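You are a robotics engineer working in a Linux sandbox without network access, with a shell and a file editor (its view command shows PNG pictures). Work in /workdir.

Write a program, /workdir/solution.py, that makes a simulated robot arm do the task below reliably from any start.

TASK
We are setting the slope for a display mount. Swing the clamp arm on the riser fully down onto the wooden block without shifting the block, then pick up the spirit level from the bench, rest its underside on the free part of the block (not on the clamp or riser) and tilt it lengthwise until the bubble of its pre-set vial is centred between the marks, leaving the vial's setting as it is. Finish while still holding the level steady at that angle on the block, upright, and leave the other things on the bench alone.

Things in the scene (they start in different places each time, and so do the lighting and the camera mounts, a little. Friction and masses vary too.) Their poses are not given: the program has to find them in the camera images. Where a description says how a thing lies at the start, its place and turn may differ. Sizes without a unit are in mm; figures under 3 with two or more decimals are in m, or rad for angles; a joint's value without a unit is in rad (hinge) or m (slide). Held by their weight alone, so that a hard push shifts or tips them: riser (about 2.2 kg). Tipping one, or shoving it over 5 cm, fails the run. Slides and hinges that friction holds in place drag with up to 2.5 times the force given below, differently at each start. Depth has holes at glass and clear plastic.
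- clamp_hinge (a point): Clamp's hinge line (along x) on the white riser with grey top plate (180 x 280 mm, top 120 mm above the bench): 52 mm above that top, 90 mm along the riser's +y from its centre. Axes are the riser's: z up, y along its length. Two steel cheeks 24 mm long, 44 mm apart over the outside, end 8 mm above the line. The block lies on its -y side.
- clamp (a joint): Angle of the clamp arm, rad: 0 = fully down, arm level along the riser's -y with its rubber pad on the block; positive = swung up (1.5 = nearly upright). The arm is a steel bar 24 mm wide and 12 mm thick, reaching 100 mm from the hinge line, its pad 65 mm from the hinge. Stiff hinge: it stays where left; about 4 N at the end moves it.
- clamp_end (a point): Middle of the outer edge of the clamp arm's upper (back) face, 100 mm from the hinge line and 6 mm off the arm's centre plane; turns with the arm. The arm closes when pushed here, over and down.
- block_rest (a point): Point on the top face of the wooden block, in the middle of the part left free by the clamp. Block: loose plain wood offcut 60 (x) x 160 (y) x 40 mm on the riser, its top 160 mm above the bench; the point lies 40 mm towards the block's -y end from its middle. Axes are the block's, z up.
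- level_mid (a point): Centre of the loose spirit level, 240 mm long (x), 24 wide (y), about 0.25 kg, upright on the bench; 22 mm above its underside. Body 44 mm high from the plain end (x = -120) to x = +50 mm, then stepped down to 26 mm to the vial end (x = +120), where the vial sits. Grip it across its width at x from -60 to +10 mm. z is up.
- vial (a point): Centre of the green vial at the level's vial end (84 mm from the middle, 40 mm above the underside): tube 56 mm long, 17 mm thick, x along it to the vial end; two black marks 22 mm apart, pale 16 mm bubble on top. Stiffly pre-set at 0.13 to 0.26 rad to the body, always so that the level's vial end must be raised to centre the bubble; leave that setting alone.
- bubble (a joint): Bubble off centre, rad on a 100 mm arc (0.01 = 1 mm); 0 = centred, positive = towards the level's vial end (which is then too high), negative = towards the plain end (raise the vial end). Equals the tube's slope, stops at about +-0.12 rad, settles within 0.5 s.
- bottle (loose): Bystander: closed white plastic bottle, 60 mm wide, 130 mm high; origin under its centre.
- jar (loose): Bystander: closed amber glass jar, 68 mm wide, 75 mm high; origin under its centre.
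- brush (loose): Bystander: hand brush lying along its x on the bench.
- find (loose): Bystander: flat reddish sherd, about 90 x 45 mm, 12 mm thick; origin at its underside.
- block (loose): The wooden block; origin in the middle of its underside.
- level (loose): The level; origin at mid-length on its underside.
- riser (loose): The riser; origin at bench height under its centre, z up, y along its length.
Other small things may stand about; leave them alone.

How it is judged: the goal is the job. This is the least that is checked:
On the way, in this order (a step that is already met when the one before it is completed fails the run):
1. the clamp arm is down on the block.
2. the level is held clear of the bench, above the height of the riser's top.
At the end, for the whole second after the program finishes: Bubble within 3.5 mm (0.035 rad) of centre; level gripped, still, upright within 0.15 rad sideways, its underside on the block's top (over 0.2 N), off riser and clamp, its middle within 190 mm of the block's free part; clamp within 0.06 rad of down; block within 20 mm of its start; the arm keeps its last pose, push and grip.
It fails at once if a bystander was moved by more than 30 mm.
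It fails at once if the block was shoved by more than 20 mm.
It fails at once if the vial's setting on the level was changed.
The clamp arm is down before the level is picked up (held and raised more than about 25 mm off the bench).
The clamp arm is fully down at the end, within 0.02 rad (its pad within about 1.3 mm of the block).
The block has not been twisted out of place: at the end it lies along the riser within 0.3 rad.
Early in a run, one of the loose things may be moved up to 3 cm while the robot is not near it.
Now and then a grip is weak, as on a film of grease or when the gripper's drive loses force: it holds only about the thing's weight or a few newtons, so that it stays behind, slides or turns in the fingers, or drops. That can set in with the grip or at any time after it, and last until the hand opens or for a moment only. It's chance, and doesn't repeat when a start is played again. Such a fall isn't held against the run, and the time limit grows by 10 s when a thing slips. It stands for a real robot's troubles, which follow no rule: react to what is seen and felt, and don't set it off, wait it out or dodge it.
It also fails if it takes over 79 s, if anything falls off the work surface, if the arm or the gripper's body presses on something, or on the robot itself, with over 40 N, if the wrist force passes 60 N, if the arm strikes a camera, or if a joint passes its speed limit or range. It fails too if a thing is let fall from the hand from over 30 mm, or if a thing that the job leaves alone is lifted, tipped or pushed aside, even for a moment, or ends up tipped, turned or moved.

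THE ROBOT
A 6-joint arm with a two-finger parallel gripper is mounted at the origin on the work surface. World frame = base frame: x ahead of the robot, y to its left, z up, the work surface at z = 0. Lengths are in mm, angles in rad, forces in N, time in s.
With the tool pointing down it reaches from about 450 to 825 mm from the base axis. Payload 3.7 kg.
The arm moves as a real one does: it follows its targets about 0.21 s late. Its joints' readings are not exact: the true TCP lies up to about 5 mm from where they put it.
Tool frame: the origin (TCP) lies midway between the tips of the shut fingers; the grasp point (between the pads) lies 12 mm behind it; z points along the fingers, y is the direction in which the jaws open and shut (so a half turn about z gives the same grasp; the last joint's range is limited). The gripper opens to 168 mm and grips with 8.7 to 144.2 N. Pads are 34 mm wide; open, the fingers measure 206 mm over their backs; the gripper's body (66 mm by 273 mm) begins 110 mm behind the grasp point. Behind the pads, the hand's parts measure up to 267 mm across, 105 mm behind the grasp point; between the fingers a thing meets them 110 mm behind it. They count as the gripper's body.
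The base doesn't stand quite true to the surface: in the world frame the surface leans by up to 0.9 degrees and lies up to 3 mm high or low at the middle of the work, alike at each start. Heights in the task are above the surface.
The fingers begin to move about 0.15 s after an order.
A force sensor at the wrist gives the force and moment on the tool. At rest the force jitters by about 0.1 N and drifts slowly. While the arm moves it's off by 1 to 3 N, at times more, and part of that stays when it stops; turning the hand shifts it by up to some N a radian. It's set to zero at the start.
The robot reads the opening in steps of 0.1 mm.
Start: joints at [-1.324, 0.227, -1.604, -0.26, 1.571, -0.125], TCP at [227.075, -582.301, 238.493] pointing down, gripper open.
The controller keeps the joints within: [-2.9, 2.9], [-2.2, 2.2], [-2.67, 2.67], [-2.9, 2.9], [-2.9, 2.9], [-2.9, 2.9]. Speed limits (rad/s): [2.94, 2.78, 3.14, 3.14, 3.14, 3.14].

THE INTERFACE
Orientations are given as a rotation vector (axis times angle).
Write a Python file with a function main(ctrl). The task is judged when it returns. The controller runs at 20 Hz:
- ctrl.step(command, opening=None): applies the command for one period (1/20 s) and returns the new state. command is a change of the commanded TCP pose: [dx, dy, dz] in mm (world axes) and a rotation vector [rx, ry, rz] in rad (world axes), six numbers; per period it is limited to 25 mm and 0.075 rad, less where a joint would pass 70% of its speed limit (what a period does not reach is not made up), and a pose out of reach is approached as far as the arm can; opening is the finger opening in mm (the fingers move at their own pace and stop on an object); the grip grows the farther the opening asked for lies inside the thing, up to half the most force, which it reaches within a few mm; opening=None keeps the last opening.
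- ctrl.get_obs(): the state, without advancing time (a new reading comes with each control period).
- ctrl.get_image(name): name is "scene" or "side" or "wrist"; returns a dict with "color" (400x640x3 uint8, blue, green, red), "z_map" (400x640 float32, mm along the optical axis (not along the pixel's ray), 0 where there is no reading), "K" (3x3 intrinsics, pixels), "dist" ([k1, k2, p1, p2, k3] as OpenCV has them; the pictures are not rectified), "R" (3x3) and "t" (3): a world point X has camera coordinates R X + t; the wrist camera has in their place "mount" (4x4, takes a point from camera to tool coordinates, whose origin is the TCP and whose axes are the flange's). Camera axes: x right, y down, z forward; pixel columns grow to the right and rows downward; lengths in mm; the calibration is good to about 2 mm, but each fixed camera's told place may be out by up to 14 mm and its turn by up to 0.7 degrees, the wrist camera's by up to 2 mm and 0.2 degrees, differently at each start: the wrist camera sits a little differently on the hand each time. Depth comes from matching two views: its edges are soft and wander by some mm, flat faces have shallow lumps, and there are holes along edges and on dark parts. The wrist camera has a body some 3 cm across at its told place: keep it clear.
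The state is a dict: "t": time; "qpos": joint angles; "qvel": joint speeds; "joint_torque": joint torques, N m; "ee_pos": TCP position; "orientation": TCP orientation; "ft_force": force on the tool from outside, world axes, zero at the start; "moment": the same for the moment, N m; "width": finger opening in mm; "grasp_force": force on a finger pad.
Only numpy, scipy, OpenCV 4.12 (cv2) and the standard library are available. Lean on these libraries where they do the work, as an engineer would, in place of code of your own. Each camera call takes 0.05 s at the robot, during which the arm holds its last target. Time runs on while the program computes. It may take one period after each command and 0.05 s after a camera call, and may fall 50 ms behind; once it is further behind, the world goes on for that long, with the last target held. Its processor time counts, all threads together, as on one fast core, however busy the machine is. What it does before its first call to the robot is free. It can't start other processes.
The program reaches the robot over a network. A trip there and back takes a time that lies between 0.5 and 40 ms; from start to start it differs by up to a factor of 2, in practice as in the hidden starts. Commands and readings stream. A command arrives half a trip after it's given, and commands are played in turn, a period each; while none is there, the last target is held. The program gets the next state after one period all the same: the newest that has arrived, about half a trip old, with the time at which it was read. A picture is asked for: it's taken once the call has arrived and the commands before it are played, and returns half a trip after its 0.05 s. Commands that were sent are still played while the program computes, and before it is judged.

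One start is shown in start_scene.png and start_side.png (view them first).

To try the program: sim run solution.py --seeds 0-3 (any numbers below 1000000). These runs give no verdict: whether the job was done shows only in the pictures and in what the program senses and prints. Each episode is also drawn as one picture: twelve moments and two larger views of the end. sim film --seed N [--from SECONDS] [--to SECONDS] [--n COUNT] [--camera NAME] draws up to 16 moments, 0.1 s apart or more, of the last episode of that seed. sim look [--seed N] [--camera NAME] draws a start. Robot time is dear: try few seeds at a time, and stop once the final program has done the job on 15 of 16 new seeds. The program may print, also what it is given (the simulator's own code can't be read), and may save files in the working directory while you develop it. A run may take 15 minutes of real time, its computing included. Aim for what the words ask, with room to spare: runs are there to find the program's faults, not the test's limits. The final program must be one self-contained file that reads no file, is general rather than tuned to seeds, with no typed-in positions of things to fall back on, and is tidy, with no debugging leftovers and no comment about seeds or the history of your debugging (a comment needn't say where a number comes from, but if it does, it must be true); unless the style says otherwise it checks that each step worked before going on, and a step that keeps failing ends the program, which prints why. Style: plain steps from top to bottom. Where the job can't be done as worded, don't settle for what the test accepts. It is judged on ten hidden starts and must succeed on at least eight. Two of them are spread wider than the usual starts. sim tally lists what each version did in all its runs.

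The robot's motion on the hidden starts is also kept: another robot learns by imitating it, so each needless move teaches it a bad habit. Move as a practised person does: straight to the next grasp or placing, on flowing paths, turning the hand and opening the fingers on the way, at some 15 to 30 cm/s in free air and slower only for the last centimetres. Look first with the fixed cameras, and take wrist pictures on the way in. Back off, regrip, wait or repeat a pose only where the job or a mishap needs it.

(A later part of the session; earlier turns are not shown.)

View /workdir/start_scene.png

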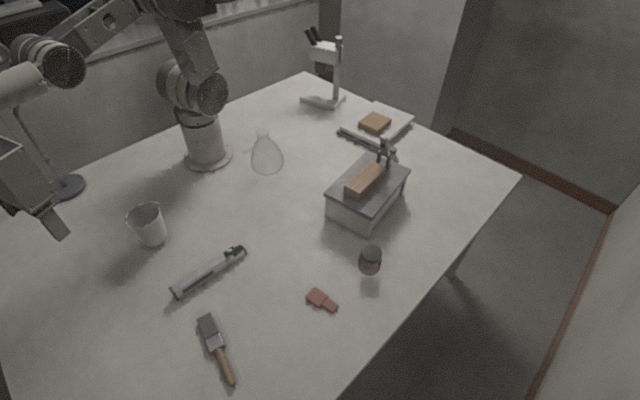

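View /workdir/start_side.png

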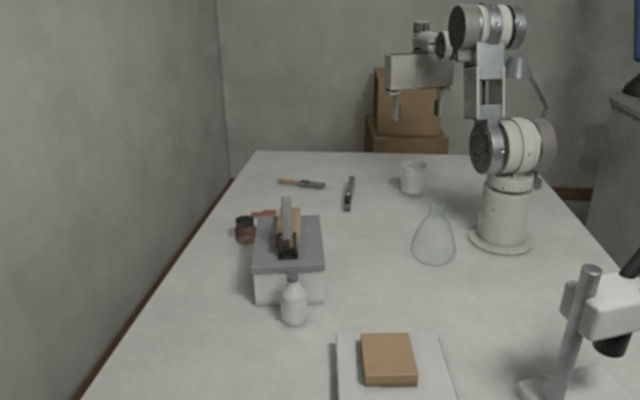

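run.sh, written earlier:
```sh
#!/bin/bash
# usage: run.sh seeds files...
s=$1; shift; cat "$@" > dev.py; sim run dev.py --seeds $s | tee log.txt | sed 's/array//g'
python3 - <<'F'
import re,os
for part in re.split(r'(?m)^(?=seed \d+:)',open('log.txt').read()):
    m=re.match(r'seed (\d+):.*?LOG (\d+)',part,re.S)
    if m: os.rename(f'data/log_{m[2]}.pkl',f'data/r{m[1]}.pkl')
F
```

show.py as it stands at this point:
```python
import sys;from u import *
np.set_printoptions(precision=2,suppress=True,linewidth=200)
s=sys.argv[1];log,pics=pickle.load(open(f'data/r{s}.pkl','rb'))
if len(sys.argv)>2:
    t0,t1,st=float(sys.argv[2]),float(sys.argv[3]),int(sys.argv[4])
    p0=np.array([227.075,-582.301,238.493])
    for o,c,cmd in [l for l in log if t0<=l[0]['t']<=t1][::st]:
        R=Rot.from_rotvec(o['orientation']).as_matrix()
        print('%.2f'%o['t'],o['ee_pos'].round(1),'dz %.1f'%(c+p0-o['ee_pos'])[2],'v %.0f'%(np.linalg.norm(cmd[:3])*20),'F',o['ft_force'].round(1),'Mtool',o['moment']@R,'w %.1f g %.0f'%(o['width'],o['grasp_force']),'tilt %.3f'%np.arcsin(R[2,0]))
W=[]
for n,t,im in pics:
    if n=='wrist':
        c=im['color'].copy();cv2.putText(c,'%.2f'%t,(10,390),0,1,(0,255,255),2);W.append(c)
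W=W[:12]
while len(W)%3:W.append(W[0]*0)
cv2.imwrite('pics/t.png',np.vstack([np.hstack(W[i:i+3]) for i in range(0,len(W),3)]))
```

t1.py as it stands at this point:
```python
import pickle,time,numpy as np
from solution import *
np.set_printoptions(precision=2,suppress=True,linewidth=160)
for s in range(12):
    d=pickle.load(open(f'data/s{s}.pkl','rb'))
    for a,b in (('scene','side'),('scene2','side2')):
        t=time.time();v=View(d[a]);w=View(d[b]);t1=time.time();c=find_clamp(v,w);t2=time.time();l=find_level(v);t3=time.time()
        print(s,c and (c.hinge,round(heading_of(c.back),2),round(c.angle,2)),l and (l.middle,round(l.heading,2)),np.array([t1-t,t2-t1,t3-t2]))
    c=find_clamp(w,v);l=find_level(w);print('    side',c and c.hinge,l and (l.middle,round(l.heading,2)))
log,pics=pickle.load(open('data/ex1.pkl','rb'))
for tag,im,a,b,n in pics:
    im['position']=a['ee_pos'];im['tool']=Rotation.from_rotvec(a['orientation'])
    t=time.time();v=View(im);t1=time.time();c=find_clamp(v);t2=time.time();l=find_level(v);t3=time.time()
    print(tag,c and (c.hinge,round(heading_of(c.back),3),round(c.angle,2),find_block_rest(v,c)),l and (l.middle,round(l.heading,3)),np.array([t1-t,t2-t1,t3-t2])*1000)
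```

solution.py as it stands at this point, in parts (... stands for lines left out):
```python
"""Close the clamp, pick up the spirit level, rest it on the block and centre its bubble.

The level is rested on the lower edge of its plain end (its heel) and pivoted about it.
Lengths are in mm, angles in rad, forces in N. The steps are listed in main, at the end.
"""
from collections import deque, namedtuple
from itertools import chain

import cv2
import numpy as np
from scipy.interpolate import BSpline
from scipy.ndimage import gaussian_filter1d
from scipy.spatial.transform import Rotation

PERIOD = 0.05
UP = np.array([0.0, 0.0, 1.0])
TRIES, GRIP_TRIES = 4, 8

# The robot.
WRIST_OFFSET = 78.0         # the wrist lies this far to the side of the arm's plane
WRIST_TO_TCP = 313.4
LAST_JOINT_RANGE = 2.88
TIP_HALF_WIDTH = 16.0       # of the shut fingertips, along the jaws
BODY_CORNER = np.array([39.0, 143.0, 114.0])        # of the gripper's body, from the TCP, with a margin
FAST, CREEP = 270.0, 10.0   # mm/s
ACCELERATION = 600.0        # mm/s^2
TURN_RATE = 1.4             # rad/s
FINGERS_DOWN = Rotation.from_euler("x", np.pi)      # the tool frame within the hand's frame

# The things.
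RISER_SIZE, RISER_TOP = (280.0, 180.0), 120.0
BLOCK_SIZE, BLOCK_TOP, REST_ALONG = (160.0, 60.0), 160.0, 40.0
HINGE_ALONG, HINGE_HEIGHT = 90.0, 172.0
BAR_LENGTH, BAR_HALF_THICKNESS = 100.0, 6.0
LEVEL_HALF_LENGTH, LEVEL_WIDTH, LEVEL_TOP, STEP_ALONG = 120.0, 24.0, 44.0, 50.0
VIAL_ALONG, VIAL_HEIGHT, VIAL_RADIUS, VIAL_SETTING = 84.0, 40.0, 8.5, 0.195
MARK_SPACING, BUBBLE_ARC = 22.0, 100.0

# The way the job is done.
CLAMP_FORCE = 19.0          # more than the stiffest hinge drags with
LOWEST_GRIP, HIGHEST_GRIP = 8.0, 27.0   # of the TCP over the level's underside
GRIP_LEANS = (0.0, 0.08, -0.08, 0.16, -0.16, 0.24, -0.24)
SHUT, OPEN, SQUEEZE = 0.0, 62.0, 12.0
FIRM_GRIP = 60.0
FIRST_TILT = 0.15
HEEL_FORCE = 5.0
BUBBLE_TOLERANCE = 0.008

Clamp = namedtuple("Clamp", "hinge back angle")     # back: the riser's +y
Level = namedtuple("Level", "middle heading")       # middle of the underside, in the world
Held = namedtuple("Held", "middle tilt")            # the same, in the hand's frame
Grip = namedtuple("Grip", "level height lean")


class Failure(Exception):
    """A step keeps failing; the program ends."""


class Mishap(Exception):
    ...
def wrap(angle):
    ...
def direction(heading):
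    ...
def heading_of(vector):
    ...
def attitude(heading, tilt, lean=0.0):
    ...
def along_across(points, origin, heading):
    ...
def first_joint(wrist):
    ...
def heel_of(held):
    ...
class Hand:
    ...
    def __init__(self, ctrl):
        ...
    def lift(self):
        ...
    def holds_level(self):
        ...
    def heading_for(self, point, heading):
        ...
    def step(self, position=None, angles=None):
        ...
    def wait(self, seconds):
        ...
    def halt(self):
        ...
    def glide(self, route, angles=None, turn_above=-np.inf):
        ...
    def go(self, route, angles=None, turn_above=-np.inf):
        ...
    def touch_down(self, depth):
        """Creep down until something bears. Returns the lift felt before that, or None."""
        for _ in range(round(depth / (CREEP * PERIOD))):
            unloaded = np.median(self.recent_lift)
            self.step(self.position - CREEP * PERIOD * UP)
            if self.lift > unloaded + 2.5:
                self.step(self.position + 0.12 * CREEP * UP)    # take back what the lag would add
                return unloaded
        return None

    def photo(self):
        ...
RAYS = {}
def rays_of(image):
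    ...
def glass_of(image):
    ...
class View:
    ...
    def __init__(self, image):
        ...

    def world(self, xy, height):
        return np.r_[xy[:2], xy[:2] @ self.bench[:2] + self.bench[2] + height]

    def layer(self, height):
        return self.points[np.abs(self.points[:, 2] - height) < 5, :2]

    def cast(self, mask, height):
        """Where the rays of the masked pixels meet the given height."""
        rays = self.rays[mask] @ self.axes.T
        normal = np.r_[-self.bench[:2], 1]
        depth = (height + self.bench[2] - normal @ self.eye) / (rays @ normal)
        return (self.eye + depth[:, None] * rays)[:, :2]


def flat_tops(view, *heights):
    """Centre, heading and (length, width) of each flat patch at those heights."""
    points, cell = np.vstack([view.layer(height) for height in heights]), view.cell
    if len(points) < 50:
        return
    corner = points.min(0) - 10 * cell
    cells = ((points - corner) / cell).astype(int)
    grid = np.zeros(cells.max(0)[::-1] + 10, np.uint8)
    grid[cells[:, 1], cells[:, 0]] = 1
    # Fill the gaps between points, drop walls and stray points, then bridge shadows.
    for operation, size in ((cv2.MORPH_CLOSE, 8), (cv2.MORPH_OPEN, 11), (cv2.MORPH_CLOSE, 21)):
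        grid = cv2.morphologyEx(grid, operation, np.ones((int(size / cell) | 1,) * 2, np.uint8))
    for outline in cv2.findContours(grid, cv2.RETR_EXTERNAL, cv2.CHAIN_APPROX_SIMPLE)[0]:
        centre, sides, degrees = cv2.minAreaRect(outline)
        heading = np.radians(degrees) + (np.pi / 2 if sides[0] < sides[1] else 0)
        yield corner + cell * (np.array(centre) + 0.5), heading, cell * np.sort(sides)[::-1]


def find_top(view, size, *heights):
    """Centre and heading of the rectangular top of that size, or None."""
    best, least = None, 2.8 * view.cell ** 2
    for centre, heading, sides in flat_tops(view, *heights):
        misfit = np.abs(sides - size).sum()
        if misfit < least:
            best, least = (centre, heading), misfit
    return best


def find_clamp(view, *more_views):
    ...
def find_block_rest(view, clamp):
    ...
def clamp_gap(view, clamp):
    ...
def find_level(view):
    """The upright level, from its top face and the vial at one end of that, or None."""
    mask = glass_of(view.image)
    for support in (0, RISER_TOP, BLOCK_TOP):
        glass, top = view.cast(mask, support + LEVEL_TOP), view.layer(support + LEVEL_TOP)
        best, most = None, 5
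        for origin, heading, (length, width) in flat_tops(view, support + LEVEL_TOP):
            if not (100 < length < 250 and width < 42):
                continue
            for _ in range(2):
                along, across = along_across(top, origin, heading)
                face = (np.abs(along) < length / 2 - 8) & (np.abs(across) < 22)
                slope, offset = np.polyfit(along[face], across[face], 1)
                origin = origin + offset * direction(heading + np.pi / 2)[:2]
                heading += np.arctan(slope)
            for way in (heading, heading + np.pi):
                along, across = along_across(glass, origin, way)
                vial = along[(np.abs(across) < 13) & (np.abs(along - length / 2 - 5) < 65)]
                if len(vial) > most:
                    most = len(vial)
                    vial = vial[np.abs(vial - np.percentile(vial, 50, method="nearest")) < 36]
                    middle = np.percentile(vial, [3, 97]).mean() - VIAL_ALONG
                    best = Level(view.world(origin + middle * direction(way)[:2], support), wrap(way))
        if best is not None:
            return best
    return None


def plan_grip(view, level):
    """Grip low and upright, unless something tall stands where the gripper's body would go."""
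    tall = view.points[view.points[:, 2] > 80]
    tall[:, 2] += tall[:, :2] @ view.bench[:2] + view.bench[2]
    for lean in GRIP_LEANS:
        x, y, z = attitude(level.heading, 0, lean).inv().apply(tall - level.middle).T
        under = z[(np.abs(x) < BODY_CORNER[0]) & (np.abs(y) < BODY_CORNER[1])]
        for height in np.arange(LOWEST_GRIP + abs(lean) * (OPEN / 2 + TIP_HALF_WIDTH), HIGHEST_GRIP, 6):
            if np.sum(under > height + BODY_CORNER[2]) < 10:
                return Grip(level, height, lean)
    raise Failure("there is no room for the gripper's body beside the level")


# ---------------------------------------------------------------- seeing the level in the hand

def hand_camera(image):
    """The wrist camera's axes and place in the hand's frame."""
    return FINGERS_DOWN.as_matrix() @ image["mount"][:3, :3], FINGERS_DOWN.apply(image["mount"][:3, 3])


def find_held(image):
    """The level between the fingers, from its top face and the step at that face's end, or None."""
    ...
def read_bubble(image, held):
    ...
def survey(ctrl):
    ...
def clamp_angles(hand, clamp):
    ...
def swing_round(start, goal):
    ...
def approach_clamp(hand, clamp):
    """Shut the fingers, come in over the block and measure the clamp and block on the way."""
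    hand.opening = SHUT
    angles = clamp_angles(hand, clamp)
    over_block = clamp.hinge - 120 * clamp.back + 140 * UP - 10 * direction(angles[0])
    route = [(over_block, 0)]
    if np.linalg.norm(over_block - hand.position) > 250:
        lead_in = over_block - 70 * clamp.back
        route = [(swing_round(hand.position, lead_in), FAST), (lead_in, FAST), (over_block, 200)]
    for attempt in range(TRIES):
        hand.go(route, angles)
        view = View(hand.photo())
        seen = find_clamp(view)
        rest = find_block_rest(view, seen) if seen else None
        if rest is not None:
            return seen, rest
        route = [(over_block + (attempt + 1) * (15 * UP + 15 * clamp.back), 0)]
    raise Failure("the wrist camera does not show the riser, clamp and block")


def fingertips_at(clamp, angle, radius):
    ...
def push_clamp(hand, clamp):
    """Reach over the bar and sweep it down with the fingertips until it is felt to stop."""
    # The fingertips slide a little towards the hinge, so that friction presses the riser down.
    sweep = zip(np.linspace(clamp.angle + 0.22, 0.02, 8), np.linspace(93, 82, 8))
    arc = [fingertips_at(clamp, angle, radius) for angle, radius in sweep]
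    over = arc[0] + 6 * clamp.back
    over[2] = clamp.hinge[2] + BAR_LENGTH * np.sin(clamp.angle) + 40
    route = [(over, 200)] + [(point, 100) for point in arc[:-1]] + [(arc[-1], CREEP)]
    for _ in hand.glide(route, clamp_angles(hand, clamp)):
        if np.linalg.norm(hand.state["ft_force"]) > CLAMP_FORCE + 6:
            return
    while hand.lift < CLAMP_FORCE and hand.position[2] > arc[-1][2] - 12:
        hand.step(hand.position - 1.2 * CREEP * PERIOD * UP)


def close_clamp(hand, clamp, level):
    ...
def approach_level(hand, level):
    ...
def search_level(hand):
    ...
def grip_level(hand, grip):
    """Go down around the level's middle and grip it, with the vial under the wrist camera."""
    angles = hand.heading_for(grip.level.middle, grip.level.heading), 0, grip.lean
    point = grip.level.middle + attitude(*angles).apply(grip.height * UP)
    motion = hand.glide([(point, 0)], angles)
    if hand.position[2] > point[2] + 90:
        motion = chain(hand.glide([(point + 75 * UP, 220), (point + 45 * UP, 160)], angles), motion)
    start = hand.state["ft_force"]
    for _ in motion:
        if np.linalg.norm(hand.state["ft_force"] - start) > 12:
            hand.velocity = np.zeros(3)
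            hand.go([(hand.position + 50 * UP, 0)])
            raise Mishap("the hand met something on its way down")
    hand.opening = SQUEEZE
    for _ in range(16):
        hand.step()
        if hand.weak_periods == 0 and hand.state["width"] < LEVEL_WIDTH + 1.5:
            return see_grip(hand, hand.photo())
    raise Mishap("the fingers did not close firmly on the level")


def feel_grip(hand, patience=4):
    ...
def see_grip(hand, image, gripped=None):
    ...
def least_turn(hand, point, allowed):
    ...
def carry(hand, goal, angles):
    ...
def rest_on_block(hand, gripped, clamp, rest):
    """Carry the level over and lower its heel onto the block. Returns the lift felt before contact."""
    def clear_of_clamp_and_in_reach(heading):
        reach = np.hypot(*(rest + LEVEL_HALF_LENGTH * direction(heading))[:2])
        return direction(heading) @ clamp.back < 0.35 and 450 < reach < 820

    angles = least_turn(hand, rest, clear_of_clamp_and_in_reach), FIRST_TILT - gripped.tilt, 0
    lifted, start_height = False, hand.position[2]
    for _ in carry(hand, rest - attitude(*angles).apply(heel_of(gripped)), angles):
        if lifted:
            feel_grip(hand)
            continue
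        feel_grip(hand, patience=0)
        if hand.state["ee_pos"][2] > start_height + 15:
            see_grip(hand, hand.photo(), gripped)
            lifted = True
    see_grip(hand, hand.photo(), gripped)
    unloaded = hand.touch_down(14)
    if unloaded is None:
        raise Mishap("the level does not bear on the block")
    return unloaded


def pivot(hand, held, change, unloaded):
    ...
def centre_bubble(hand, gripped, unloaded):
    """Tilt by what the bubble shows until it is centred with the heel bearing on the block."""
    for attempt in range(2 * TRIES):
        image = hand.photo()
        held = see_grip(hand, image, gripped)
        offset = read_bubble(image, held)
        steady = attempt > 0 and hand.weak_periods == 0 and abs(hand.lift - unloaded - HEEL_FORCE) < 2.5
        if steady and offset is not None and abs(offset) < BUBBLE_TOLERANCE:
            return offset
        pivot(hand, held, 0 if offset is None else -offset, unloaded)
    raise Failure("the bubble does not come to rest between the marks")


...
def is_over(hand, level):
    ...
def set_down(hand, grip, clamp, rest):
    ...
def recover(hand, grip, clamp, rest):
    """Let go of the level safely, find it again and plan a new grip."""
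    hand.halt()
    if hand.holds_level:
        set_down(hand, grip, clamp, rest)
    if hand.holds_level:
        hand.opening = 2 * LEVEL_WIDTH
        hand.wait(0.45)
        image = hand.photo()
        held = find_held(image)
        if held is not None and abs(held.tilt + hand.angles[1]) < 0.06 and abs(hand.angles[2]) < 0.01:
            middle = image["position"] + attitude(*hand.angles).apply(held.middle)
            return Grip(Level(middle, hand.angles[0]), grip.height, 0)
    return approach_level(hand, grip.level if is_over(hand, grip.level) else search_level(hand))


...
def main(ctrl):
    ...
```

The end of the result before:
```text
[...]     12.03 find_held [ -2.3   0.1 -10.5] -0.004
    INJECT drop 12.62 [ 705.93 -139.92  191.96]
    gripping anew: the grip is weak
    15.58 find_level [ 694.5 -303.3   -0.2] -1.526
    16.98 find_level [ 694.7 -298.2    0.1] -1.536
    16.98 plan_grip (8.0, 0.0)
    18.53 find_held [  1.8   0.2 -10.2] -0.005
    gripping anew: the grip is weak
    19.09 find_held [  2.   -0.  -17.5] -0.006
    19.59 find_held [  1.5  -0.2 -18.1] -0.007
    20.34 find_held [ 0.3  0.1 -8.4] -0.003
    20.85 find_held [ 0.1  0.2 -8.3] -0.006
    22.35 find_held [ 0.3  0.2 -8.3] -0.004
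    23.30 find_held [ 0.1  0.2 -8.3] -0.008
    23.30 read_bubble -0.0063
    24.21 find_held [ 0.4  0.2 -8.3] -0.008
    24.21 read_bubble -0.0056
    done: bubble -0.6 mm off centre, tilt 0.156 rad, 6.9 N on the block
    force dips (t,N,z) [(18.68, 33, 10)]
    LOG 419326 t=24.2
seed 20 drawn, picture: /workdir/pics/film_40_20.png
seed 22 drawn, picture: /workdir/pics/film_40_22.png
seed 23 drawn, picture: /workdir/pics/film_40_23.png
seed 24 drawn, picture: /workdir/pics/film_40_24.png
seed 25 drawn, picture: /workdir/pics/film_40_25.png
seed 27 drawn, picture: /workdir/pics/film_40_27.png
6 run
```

```bash
cd /workdir; python3 - <<'E'
s=open('solution.py').read()
def rep(a,b,n=1):
    global s
    assert s.count(a)>=1,a
    s=s.replace(a,b)
def between(a,b,new):
    global s
    i=s.index(a);j=s.index(b,i);s=s[:i]+new+s[j:]
rep("from itertools import chain","from itertools import chain, product")
rep("FAST, CREEP = 270.0, 10.0 ","FAST, CREEP = 270.0, 8.0  ")
rep("0.12 * CREEP * UP","0.16 * CREEP * UP")
rep("hand.position - 1.2 * CREEP * PERIOD * UP","hand.position - 1.5 * CREEP * PERIOD * UP")
rep("SHUT, OPEN, SQUEEZE = 0.0, 62.0, 12.0","SHUT, SQUEEZE, AJAR, OPEN = 0.0, 12.0, 42.0, 58.0")
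rep("BUBBLE_TOLERANCE = 0.008","BUBBLE_TOLERANCE = 0.01")
rep('"level height lean"','"level height lean opening"')
rep("BODY_CORNER = np.array([39.0, 143.0, 114.0])        # of the gripper's body, from the TCP, with a margin\n",
"FINGER_BOX = (21.0, 22.0)   # half width and thickness of a finger, with a margin\nBODY_BOX = (39.0, 143.0, 114.0)     # the same for the gripper's body, and its height over the TCP\n")
between("def plan_grip","# ------",'''def plan_grip(view, level):
    """Grip low and upright, unless something stands where the fingers or the gripper's body would go."""
    things = view.points[view.points[:, 2] > 4]
    things[:, 2] += things[:, :2] @ view.bench[:2] + view.bench[2]
    for lean, opening in product(GRIP_LEANS, (OPEN, AJAR)):
        x, y, z = attitude(level.heading, 0, lean).inv().apply(things - level.middle).T
        x, y = np.abs(x), np.abs(y)
        by_fingers = z[(x < FINGER_BOX[0]) & (y > LEVEL_WIDTH + 2) & (y < opening / 2 + FINGER_BOX[1])]
        by_body = z[(x < BODY_BOX[0]) & (y < BODY_BOX[1])]
        lowest = LOWEST_GRIP + abs(lean) * (opening / 2 + TIP_HALF_WIDTH)
        for height in np.arange(lowest, HIGHEST_GRIP, 6):
            if np.sum(by_fingers > height - 3) + np.sum(by_body > height + BODY_BOX[2]) < 10:
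                return Grip(level, height, lean, opening)
    raise Failure("there is no room for the hand around the level")


''')
rep("- 10 * direction(angles[0])","- 20 * direction(angles[0])")
rep("(attempt + 1) * (15 * UP + 15 * clamp.back)","(attempt + 1) * (30 * UP + 15 * clamp.back)")
rep('''    motion = hand.glide([(point, 0)], angles)
''','''    hand.opening = grip.opening
    motion = hand.glide([(point, 0)], angles)
''')
rep("hand.opening = 2 * LEVEL_WIDTH","hand.opening = AJAR")
rep("grip.height, 0)\n    return approach","grip.height, 0, AJAR)\n    return approach")
between("    lifted, start_height =","    see_grip(hand, hand.photo(), gripped)\n    unloaded",'''    lifted_height, look_due = hand.position[2] + 15, True
    for _ in carry(hand, rest - attitude(*angles).apply(heel_of(gripped)), angles):
        # Look at the grip just after lifting off, and again whenever its force has dipped.
        lifted = hand.state["ee_pos"][2] > lifted_height
        feel_grip(hand, patience=4 if lifted else 0)
        if hand.weak_periods:
            look_due = True
        elif look_due and lifted:
            see_grip(hand, hand.photo(), gripped)
            look_due = False
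''')
rep('''        steady = attempt > 0 and hand.weak_periods == 0 and abs(hand.lift - unloaded - HEEL_FORCE) < 2.5
''','''        bearing = 0.6 * HEEL_FORCE < hand.lift - unloaded < 2 * HEEL_FORCE
        steady = attempt > 0 and bearing and hand.weak_periods == 0
''')
open('solution.py','w').write(s)
E
python3 - <<'E'
import pickle,numpy as np,solution
from solution import *
for s in (0,1,2,4,5,8,20,21,22,23,24,25,26,27):
  log,pics=pickle.load(open(f'data/r{s}.pkl','rb'))
  W=[im for n,t,im in pics if n=='wrist' and 'tool' in im]
  v=View(W[2]);l=find_level(v);a,c=along_across(v.points,l.middle,l.heading)
  k=(np.abs(a)<21)&(np.abs(c)<60)&(v.points[:,2]>5)
  v0=View(W[0]);m=[np.abs(t[2]-RISER_SIZE).sum() for t in flat_tops(v0,120,160)];b=[np.abs(t[2]-BLOCK_SIZE).sum() for t in flat_tops(v0,160)]
  sc=View([im for n,t,im in pics if n=='scene'][0]);L=find_level(sc);a2,c2=along_across(sc.cast(glass_of(sc.image),44),L.middle,L.heading)
  print(s,plan_grip(v,l)[1:],'soft edge',c[k].min().round(),c[k].max().round(),'misfit',round(min(m),1),round(min(b),1),'scene',round(min(np.abs(t[2]-RISER_SIZE).sum() for t in flat_tops(sc,120,160))),[t[2].round() for t in flat_tops(sc,44) if t[2][0]>80],'glass',((np.abs(c2)<13)&(np.abs(a2-84)<40)).sum(),((np.abs(c2)<13)&(np.abs(a2+130)<70)).sum())
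E
cat > inj2.py <<'E'
LAST_JOINT_RANGE=2.70
E
./run.sh 0 solution.py harness.py inj2.py | grep -v -e find_block -e find_clamp -e clamp_gap; python3 show.py 0 10.5 12.2 1 | cut -c1-120
```

```text
0 (np.float64(8.0), 0.0, 58.0) soft edge -15.0 15.0 misfit 0.8 2.9 scene 8 [array([294., 223.]), array([181.,  24.])] glass 26 0
1 (np.float64(8.0), 0.0, 58.0) soft edge -16.0 12.0 misfit 2.9 5.0 scene 1 [array([293., 218.]), array([171.,  26.])] glass 78 0
2 (np.float64(8.0), 0.0, 58.0) soft edge -18.0 13.0 misfit 3.9 2.5 scene 5 [array([289., 218.]), array([171.,  26.])] glass 66 0
4 (np.float64(8.0), 0.0, 58.0) soft edge -20.0 12.0 misfit 2.8 4.1 scene 7 [array([293., 219.]), array([180.,  27.])] glass 72 0
5 (np.float64(8.0), 0.0, 58.0) soft edge -19.0 12.0 misfit 1.9 3.5 scene 2 [array([292., 218.]), array([185.,  24.])] glass 42 0
8 (np.float64(8.0), 0.0, 58.0) soft edge -17.0 13.0 misfit 2.6 3.2 scene 3 [array([282., 219.]), array([190.,  29.])] glass 52 0
20 (np.float64(8.0), 0.0, 58.0) soft edge -18.0 12.0 misfit 0.9 2.3 scene 3 [array([289., 219.]), array([177.,  29.])] glass 84 0
21 (np.float64(8.0), 0.0, 58.0) soft edge -18.0 12.0 misfit 4.6 3.7 scene 8 [array([286., 218.]), array([177.,  30.])] glass 71 0
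22 (np.float64(8.0), 0.0, 58.0) soft edge -18.0 12.0 misfit 0.9 3.0 scene 1 [array([294., 217.]), array([200.,  27.])] glass 62 0
23 (np.float64(8.0), 0.0, 58.0) soft edge -17.0 12.0 misfit 2.7 2.1 scene 4 [array([289., 219.]), array([178.,  27.])] glass 74 9
24 (np.float64(8.0), 0.0, 58.0) soft edge -14.0 14.0 misfit 0.5 5.0 scene 5 [array([288., 223.]), array([214.,  28.])] glass 45 0
25 (np.float64(8.0), 0.0, 58.0) soft edge -15.0 14.0 misfit 1.0 4.2 scene 4 [array([292., 220.]), array([205.,  29.])] glass 74 0
26 (np.float64(11.6), 0.08, 58.0) soft edge -15.0 14.0 misfit 3.3 2.7 scene 7 [array([295., 221.]), array([177.,  22.])] glass 56 0
27 (np.float64(8.0), 0.0, 58.0) soft edge -21.0 12.0 misfit 1.9 2.0 scene 3 [array([291., 213.]), array([201.,  23.])] glass 85 0
seed 0: ran (18.08 s, 0.19 s of it while the program computed)
  peaks (forces smoothed over 0.04 s; joint_speed as a share of its limit): {'wrist_N': 29.87, 'joint_speed': 0.51}
  printed:
     0.28 find_level [ 541.5 -125.9   14.6] 2.618
     9.77 find_level [ 555.5 -148.1    2.1] 2.61
     9.77 plan_grip (8.0, 0.0, 58.0)
    11.47 find_held [ -1.4  -0.2 -10.2] 0.008
    11.98 find_held [ -1.4  -0.2 -10.2] 0.008
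    14.59 find_held [ -1.3  -0.1 -10.3] 0.009
    15.75 find_held [ -1.5  -0.1 -10.2] 0.005
    15.75 read_bubble 0.0098
    16.71 find_held [ -1.5  -0.  -10.3] 0.005
    16.71 read_bubble -0.0018
    done: bubble -0.2 mm off centre, tilt 0.140 rad, 6.3 N on the block
    LOG 434235 t=16.7
seed 0 drawn, picture: /workdir/pics/film_41_0.png
1 run
10.52 [ 553.9 -145.1   93.7] dz -38.0 v 157 F [ 0.2 -3.2 -0. ] Mtool [ 0.05 -0.07 -0.02] w 58.0 g 0 tilt -0.001
10.57 [ 554.6 -146.4   84.2] dz -36.2 v 152 F [ 0.2 -3.2 -0.1] Mtool [ 0.05 -0.09 -0.02] w 58.0 g 0 tilt -0.001
10.62 [ 555.  -147.3   75.2] dz -34.5 v 147 F [ 0.6 -3.5 -0.5] Mtool [ 0.05 -0.07 -0.02] w 58.0 g 0 tilt -0.000
10.67 [ 555.4 -147.9   66.6] dz -32.7 v 137 F [ 0.8 -3.3  0.8] Mtool [ 0.05 -0.06 -0.02] w 58.0 g 0 tilt -0.000
10.72 [ 555.6 -148.3   58.4] dz -30.9 v 125 F [ 0.2 -3.   0.9] Mtool [ 0.06 -0.05 -0.01] w 58.0 g 0 tilt 0.000
10.77 [ 555.7 -148.6   50.7] dz -28.8 v 113 F [-0.7 -3.1  0.1] Mtool [ 0.03 -0.06 -0.02] w 58.0 g 0 tilt 0.000
10.82 [ 555.8 -148.7   43.4] dz -26.4 v 98 F [-0.4 -3.6 -0.4] Mtool [ 0.04 -0.06 -0.02] w 58.0 g 0 tilt 0.000
10.87 [ 555.8 -148.8   36.6] dz -23.1 v 71 F [-0.8 -3.1 -0.6] Mtool [ 0.05 -0.04 -0.02] w 58.0 g 0 tilt 0.000
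10.92 [ 555.7 -148.7   30.2] dz -18.9 v 43 F [ 0.8 -2.9 -0.7] Mtool [ 0.04 -0.05 -0.02] w 58.0 g 0 tilt 0.001
10.97 [ 555.5 -148.6   24.5] dz -13.9 v 14 F [ 0.3 -2.2 -1. ] Mtool [ 0.03 -0.05 -0.02] w 58.0 g 0 tilt 0.001
11.02 [ 555.2 -148.5   19.7] dz -9.0 v 0 F [ 0.2 -2.7 -0.8] Mtool [ 0.03 -0.05 -0.02] w 58.0 g 0 tilt 0.002
11.07 [ 554.9 -148.4   16. ] dz -5.3 v 0 F [ 0.2 -2.3 -1.6] Mtool [ 0.04 -0.04 -0.01] w 58.0 g 0 tilt 0.002
11.12 [ 554.8 -148.4   13.6] dz -2.9 v 0 F [-0.6 -2.7 -1.4] Mtool [ 0.05 -0.02 -0.01] w 58.0 g 0 tilt 0.002
11.17 [ 555.  -148.4   12.4] dz -1.8 v 0 F [-0.6 -2.2 -1.1] Mtool [ 0.05 -0.04 -0.02] w 55.5 g 0 tilt 0.002
11.22 [ 555.4 -148.6   12.2] dz -1.5 v 0 F [-0.4 -2.1 -0.9] Mtool [ 0.03 -0.04 -0.02] w 49.5 g 0 tilt 0.000
11.27 [ 555.8 -148.7   12.3] dz -1.6 v 0 F [-0.2 -2.4  0. ] Mtool [ 0.03 -0.04 -0.02] w 42.3 g 0 tilt -0.001
11.32 [ 556.1 -148.8   12.4] dz -1.8 v 0 F [ 1.3 -2.  -0.7] Mtool [-0.48 -0.14 -0.09] w 34.7 g 3 tilt -0.002
11.37 [ 556.2 -148.9   12.4] dz -1.7 v 0 F [-0.2 -2.5  0.2] Mtool [ 0.05 -0.06 -0.02] w 27.2 g 0 tilt -0.002
11.42 [ 556.3 -148.9   12.3] dz -1.7 v 0 F [-1.3 -2.2  4. ] Mtool [ 0.18  0.3  -0.  ] w 23.8 g 72 tilt -0.002
11.53 [ 556.5 -149.    12.3] dz -0.1 v 32 F [-2.3 -1.3  9.6] Mtool [ 0.29  0.74 -0.01] w 23.8 g 72 tilt -0.003
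11.57 [ 556.6 -149.    12.3] dz 1.5 v 32 F [-2.2 -1.2  9.6] Mtool [ 0.29  0.72 -0.02] w 23.8 g 72 tilt -0.003
11.62 [ 556.5 -149.    12.3] dz 5.0 v 70 F [ 1.5 -2.9  3.6] Mtool [-0.16 -0.23 -0.02] w 23.8 g 72 tilt -0.003
11.68 [ 556.1 -148.8   12.3] dz 10.2 v 104 F [ 0.8 -3.1  0.3] Mtool [-0.08 -0.28 -0.02] w 23.8 g 72 tilt -0.002
11.72 [ 555.2 -148.4   12.7] dz 16.5 v 133 F [ 0.4 -2.8 -2.2] Mtool [ 0.01 -0.17 -0.02] w 23.8 g 72 tilt 0.001
11.78 [ 554.2 -148.    14. ] dz 23.3 v 162 F [-0.2 -2.7 -3.7] Mtool [ 0.03 -0.03 -0.02] w 23.8 g 72 tilt 0.004
11.82 [ 553.5 -147.7   16.9] dz 30.0 v 193 F [-1.2 -2.5 -4.1] Mtool [ 0.05 -0.   -0.02] w 23.8 g 72 tilt 0.006
11.88 [ 553.1 -147.5   21.7] dz 36.3 v 222 F [-1.1 -3.  -4.7] Mtool [ 0.07 -0.01 -0.02] w 23.8 g 72 tilt 0.006
11.93 [ 553.3 -147.5   28.3] dz 42.3 v 252 F [ 0.5 -3.3 -3.7] Mtool [ 0.05 -0.05 -0.02] w 23.8 g 72 tilt 0.006
12.03 [ 554.5 -147.3   47.6] dz 36.4 v 268 F [-0.9 -3.1 -3.4] Mtool [ 0.07  0.03 -0.02] w 23.8 g 72 tilt 0.004
12.08 [ 555.9 -147.3   57.3] dz 40.0 v 268 F [ 1.1 -2.5 -1.3] Mtool [-0.01 -0.14 -0.01] w 23.8 g 72 tilt -0.000
12.13 [ 556.4 -146.9   65.7] dz 44.8 v 268 F [ 0.6 -2.9 -2.7] Mtool [ 0.04 -0.12 -0.02] w 23.8 g 72 tilt -0.001
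12.18 [ 556.  -146.    74.1] dz 49.4 v 264 F [ 0.2 -2.7 -3.5] Mtool [ 0.08 -0.04 -0.02] w 23.8 g 72 tilt 0.002
```

```bash
cd /workdir; python3 - <<'E'
s=open('solution.py').read()
def rep(a,b,n=1):
    global s
    assert s.count(a)>=1,a
    s=s.replace(a,b)
rep("from scipy.spatial.transform","from scipy.spatial import cKDTree\nfrom scipy.spatial.transform")
rep('''def flat_tops(view, *heights):
    """Centre, heading and (length, width) of each flat patch at those heights."""
    points, cell = np.vstack([view.layer(height) for height in heights]), view.cell
''','''def flat_tops(points, cell):
    """Centre, heading and (length, width) of each patch that the points (x, y) fill."""
''')
rep("    for centre, heading, sides in flat_tops(view, *heights):","    points = np.vstack([view.layer(height) for height in heights])\n    for centre, heading, sides in flat_tops(points, view.cell):")
rep('''    def cast(self''','''    def open_layer(self, height):
        """The layer without the walls of taller things."""
        points, above = self.layer(height), self.points[:, 2] - height
        taller = cKDTree(self.points[(above > 20) & (above < 100), :2], balanced_tree=False)
        return points[np.isinf(taller.query(points, distance_upper_bound=6)[0])]

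    def cast(self''')
rep("view.layer(support + LEVEL_TOP)","view.open_layer(support + LEVEL_TOP)")
rep("flat_tops(view, support + LEVEL_TOP)","flat_tops(top, view.cell)")
open('solution.py','w').write(s)
E
python3 - <<'E'
import pickle,numpy as np,time
from solution import *
np.set_printoptions(precision=1,suppress=True,legacy='1.25')
for s in range(12):
  d=pickle.load(open(f'data/s{s}.pkl','rb'))
  for c in ('scene','scene2'):
    v=View(d[c]);l=find_level(v);print(s,l.middle,round(l.heading,2),[t[2].round() for t in flat_tops(v.open_layer(44),4.) if t[2][0]>60],end=' | ')
  print()
for s in (0,1,2,4,5,8,20,21,22,23,24,25,26,27):
  log,pics=pickle.load(open(f'data/r{s}.pkl','rb'))
  W=[im for n,t,im in pics if n=='wrist' and 'tool' in im]
  t=time.time();v=View(W[2]);l=find_level(v);g=plan_grip(v,l);print(s,l.middle,round(l.heading,3),g[1:],'%.0f ms'%((time.time()-t)*1e3))
E
sed -i "s/^_PLAN=.*/_PLAN={473523:('drop',2.45),413905:('drop',2.75),450865:('drop',4.6),411697:('drop',2.6)}/" inj.py; ./run.sh 20,27,1,8 solution.py harness.py inj.py | grep -v -e find_block -e find_clamp -e clamp_gap -e find_held
```

```text
0 [ 541.5 -126.    14.5] 2.63 [array([293., 226.]), array([180.,  24.])] | 0 [ 541.6 -125.7   14.5] 2.62 [array([289., 224.]), array([193.,  24.])] | 
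1 [ 459.4 -335.9   -6.8] -0.13 [array([293., 217.]), array([171.,  25.])] | 1 [ 459.4 -335.5   -6.9] -0.13 [array([289., 216.]), array([191.,  26.])] | 
2 [ 547.  -153.6   -2.4] -0.96 [array([288., 218.]), array([169.,  27.])] | 2 [ 547.4 -153.    -2.3] -0.96 [array([290., 218.]), array([170.,  25.])] | 
3 [ 530.6 -224.    -6.6] -2.36 [array([297., 224.]), array([175.,  28.])] | 3 [ 530.6 -224.1   -6.7] -2.36 [array([290., 223.]), array([173.,  28.])] | 
4 [ 499.5 -281.5    7.5] 0.37 [array([293., 220.]), array([183.,  27.])] | 4 [ 499.7 -281.8    7.5] 0.37 [array([292., 220.]), array([174.,  27.])] | 
5 [ 629.9 -294.9    1. ] -2.94 [array([295., 219.]), array([182.,  26.])] | 5 [ 630.1 -294.2    1. ] -2.95 [array([288., 220.]), array([182.,  23.])] | 
6 [ 572.8 -348.9    0.3] -2.33 [array([298., 220.]), array([201.,  28.])] | 6 [ 575.8 -346.2    0.4] -2.32 [array([289., 217.]), array([172.,  30.])] | 
7 [ 418.6 -331.8    3.3] 1.31 [array([290., 224.]), array([176.,  29.])] | 7 [ 418.7 -331.8    3.2] 1.31 [array([292., 219.]), array([200.,  29.])] | 
8 [ 514.5 -241.6  -10.3] 1.38 [array([293., 222.]), array([191.,  31.])] | 8 [ 514.9 -241.7  -10.2] 1.38 [array([288., 214.]), array([182.,  29.])] | 
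9 [ 431.4 -282.4   -0.5] -0.53 [array([291., 220.]), array([176.,  25.])] | 9 [ 430.9 -282.5   -0.5] -0.52 [array([287., 223.]), array([162.,  26.])] | 
10 [ 475.2 -269.9   -0.4] -1.47 [array([294., 217.]), array([202.,  28.])] | 10 [ 474.8 -269.9   -0.4] -1.47 [array([293., 217.]), array([174.,  28.])] | 
11 [ 441.5 -193.3   -3.7] -2.12 [array([294., 216.]), array([169.,  28.])] | 11 [ 440.8 -192.8   -3.6] -2.14 [array([291., 217.]), array([203.,  29.])] | 
0 [ 555.5 -148.1    2.1] 2.61 (8.0, 0.0, 58.0) 59 ms
1 [ 477.  -344.8    2.6] -0.132 (8.0, 0.0, 58.0) 14 ms
2 [ 563.7 -157.3    2.4] -0.968 (8.0, 0.0, 58.0) 16 ms
4 [ 528.5 -289.2   -0.7] 0.365 (8.0, 0.0, 58.0) 14 ms
5 [ 606.6 -275.9    0.6] -2.955 (8.0, 0.0, 58.0) 15 ms
8 [ 514.5 -238.2    0.3] 1.365 (8.0, 0.0, 58.0) 14 ms
20 [ 569.4 -346.5    2.6] 0.608 (8.0, 0.0, 58.0) 12 ms
21 [ 472.5 -403.7    1.8] 0.591 (8.0, 0.0, 58.0) 16 ms
22 [ 435.1 -335.4    1.1] -0.574 (8.0, 0.0, 58.0) 19 ms
23 [ 518.  -234.1    3.6] -1.365 (8.0, 0.0, 58.0) 14 ms
24 [ 456.7 -335.8   -0.1] -2.548 (8.0, 0.0, 58.0) 11 ms
25 [ 564.2 -222.8    3.1] -1.462 (8.0, 0.0, 58.0) 13 ms
26 [ 421.9 -219.4    2.8] -0.364 (11.6, 0.08, 58.0) 21 ms
27 [ 559.5 -349.3    0.8] 0.035 (8.0, 0.0, 58.0) 12 ms
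seed 20: ran (19.43 s, 0.38 s of it while the program computed)
  peaks (forces smoothed over 0.04 s; joint_speed as a share of its limit): {'wrist_N': 30.33, 'joint_speed': 0.3}
  printed:
     0.47 find_level [ 575.8 -327.4   -2.5] 0.612
     9.53 find_level [ 569.7 -346.7    2.6] 0.606
     9.53 plan_grip (8.0, 0.0, 58.0)
    INJECT drop 13.54 [584.58   3.35 240.26]
    gripping anew: the grip is weak
    16.29 find_level None
    16.34 find_level None
    16.40 find_level None
    16.75 find_level None
    16.80 find_level None
    16.86 find_level None
    17.21 find_level None
    17.32 find_level None
    17.38 find_level None
    17.73 find_level None
    17.77 find_level None
    17.83 find_level None
    stopped: the level is not to be seen standing upright
    LOG 473523 t=18.1
seed 27: ran (24.5 s, 0.19 s of it while the program computed)
  peaks (forces smoothed over 0.04 s; joint_speed as a share of its limit): {'wrist_N': 26.64, 'joint_speed': 0.27}
  printed:
     0.35 find_level [ 554.2 -313.6   -9.4] 0.031
     9.56 find_level [ 559.2 -349.4    0.8] 0.034
     9.56 plan_grip (8.0, 0.0, 58.0)
    gripping anew: the level has slipped in the fingers
    INJECT drop 13.88 [580.63  -0.76 243.2 ]
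    15.68 find_level [568.5  18.7   2.8] 0.037
    16.93 find_level [569.2  17.9   1. ] 0.034
    16.93 plan_grip (14.0, 0.0, 58.0)
    21.69 read_bubble -0.0946
    23.20 read_bubble -0.0083
    done: bubble -0.8 mm off centre, tilt 0.245 rad, 3.7 N on the block
    force dips (t,N,z) [(13.07, 36, 243), (14.07, 0, 245)]
    LOG 413905 t=23.2
seed 1: ran (22.6 s, 0.48 s of it while the program computed)
  peaks (forces smoothed over 0.04 s; joint_speed as a share of its limit): {'wrist_N': 25.6, 'joint_speed': 0.23}
  printed:
     0.43 find_level [ 459.3 -335.8   -6.9] -0.134
    10.34 find_level [ 477.2 -345.3    2.7] -0.136
    10.34 plan_grip (8.0, 0.0, 58.0)
    16.51 read_bubble -0.0796
    INJECT drop 16.51 [762.52 126.5  192.54]
    gripping anew: the grip is weak
    19.31 find_level None
    19.47 find_level None
    19.52 find_level None
    19.87 find_level None
    19.93 find_level None
    20.02 find_level None
    20.38 find_level None
    20.43 find_level None
    20.48 find_level None
    20.84 find_level None
    20.89 find_level None
    20.94 find_level None
    stopped: the level is not to be seen standing upright
    LOG 450865 t=21.2
seed 8: ran (19.54 s, 0.32 s of it while the program computed)
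  peaks (forces smoothed over 0.04 s; joint_speed as a share of its limit): {'wrist_N': 25.71, 'joint_speed': 0.31}
  printed:
     0.37 find_level [ 514.8 -241.3  -10.3] 1.382
     9.73 find_level [ 514.1 -238.5    0.3] 1.373
     9.73 plan_grip (8.0, 0.0, 58.0)
    INJECT drop 13.88 [546.25 179.   240.56]
    gripping anew: the grip is weak
    16.34 find_level None
    16.45 find_level None
    16.51 find_level None
    16.86 find_level None
    16.97 find_level None
    17.02 find_level None
    17.37 find_level None
    17.43 find_level None
    17.48 find_level None
    17.83 find_level None
    17.88 find_level None
    17.94 find_level None
    stopped: the level is not to be seen standing upright
    LOG 411697 t=18.2
seed 1 drawn, picture: /workdir/pics/film_45_1.png
seed 8 drawn, picture: /workdir/pics/film_45_8.png
seed 20 drawn, picture: /workdir/pics/film_45_20.png
seed 27 drawn, picture: /workdir/pics/film_45_27.png
4 run
```

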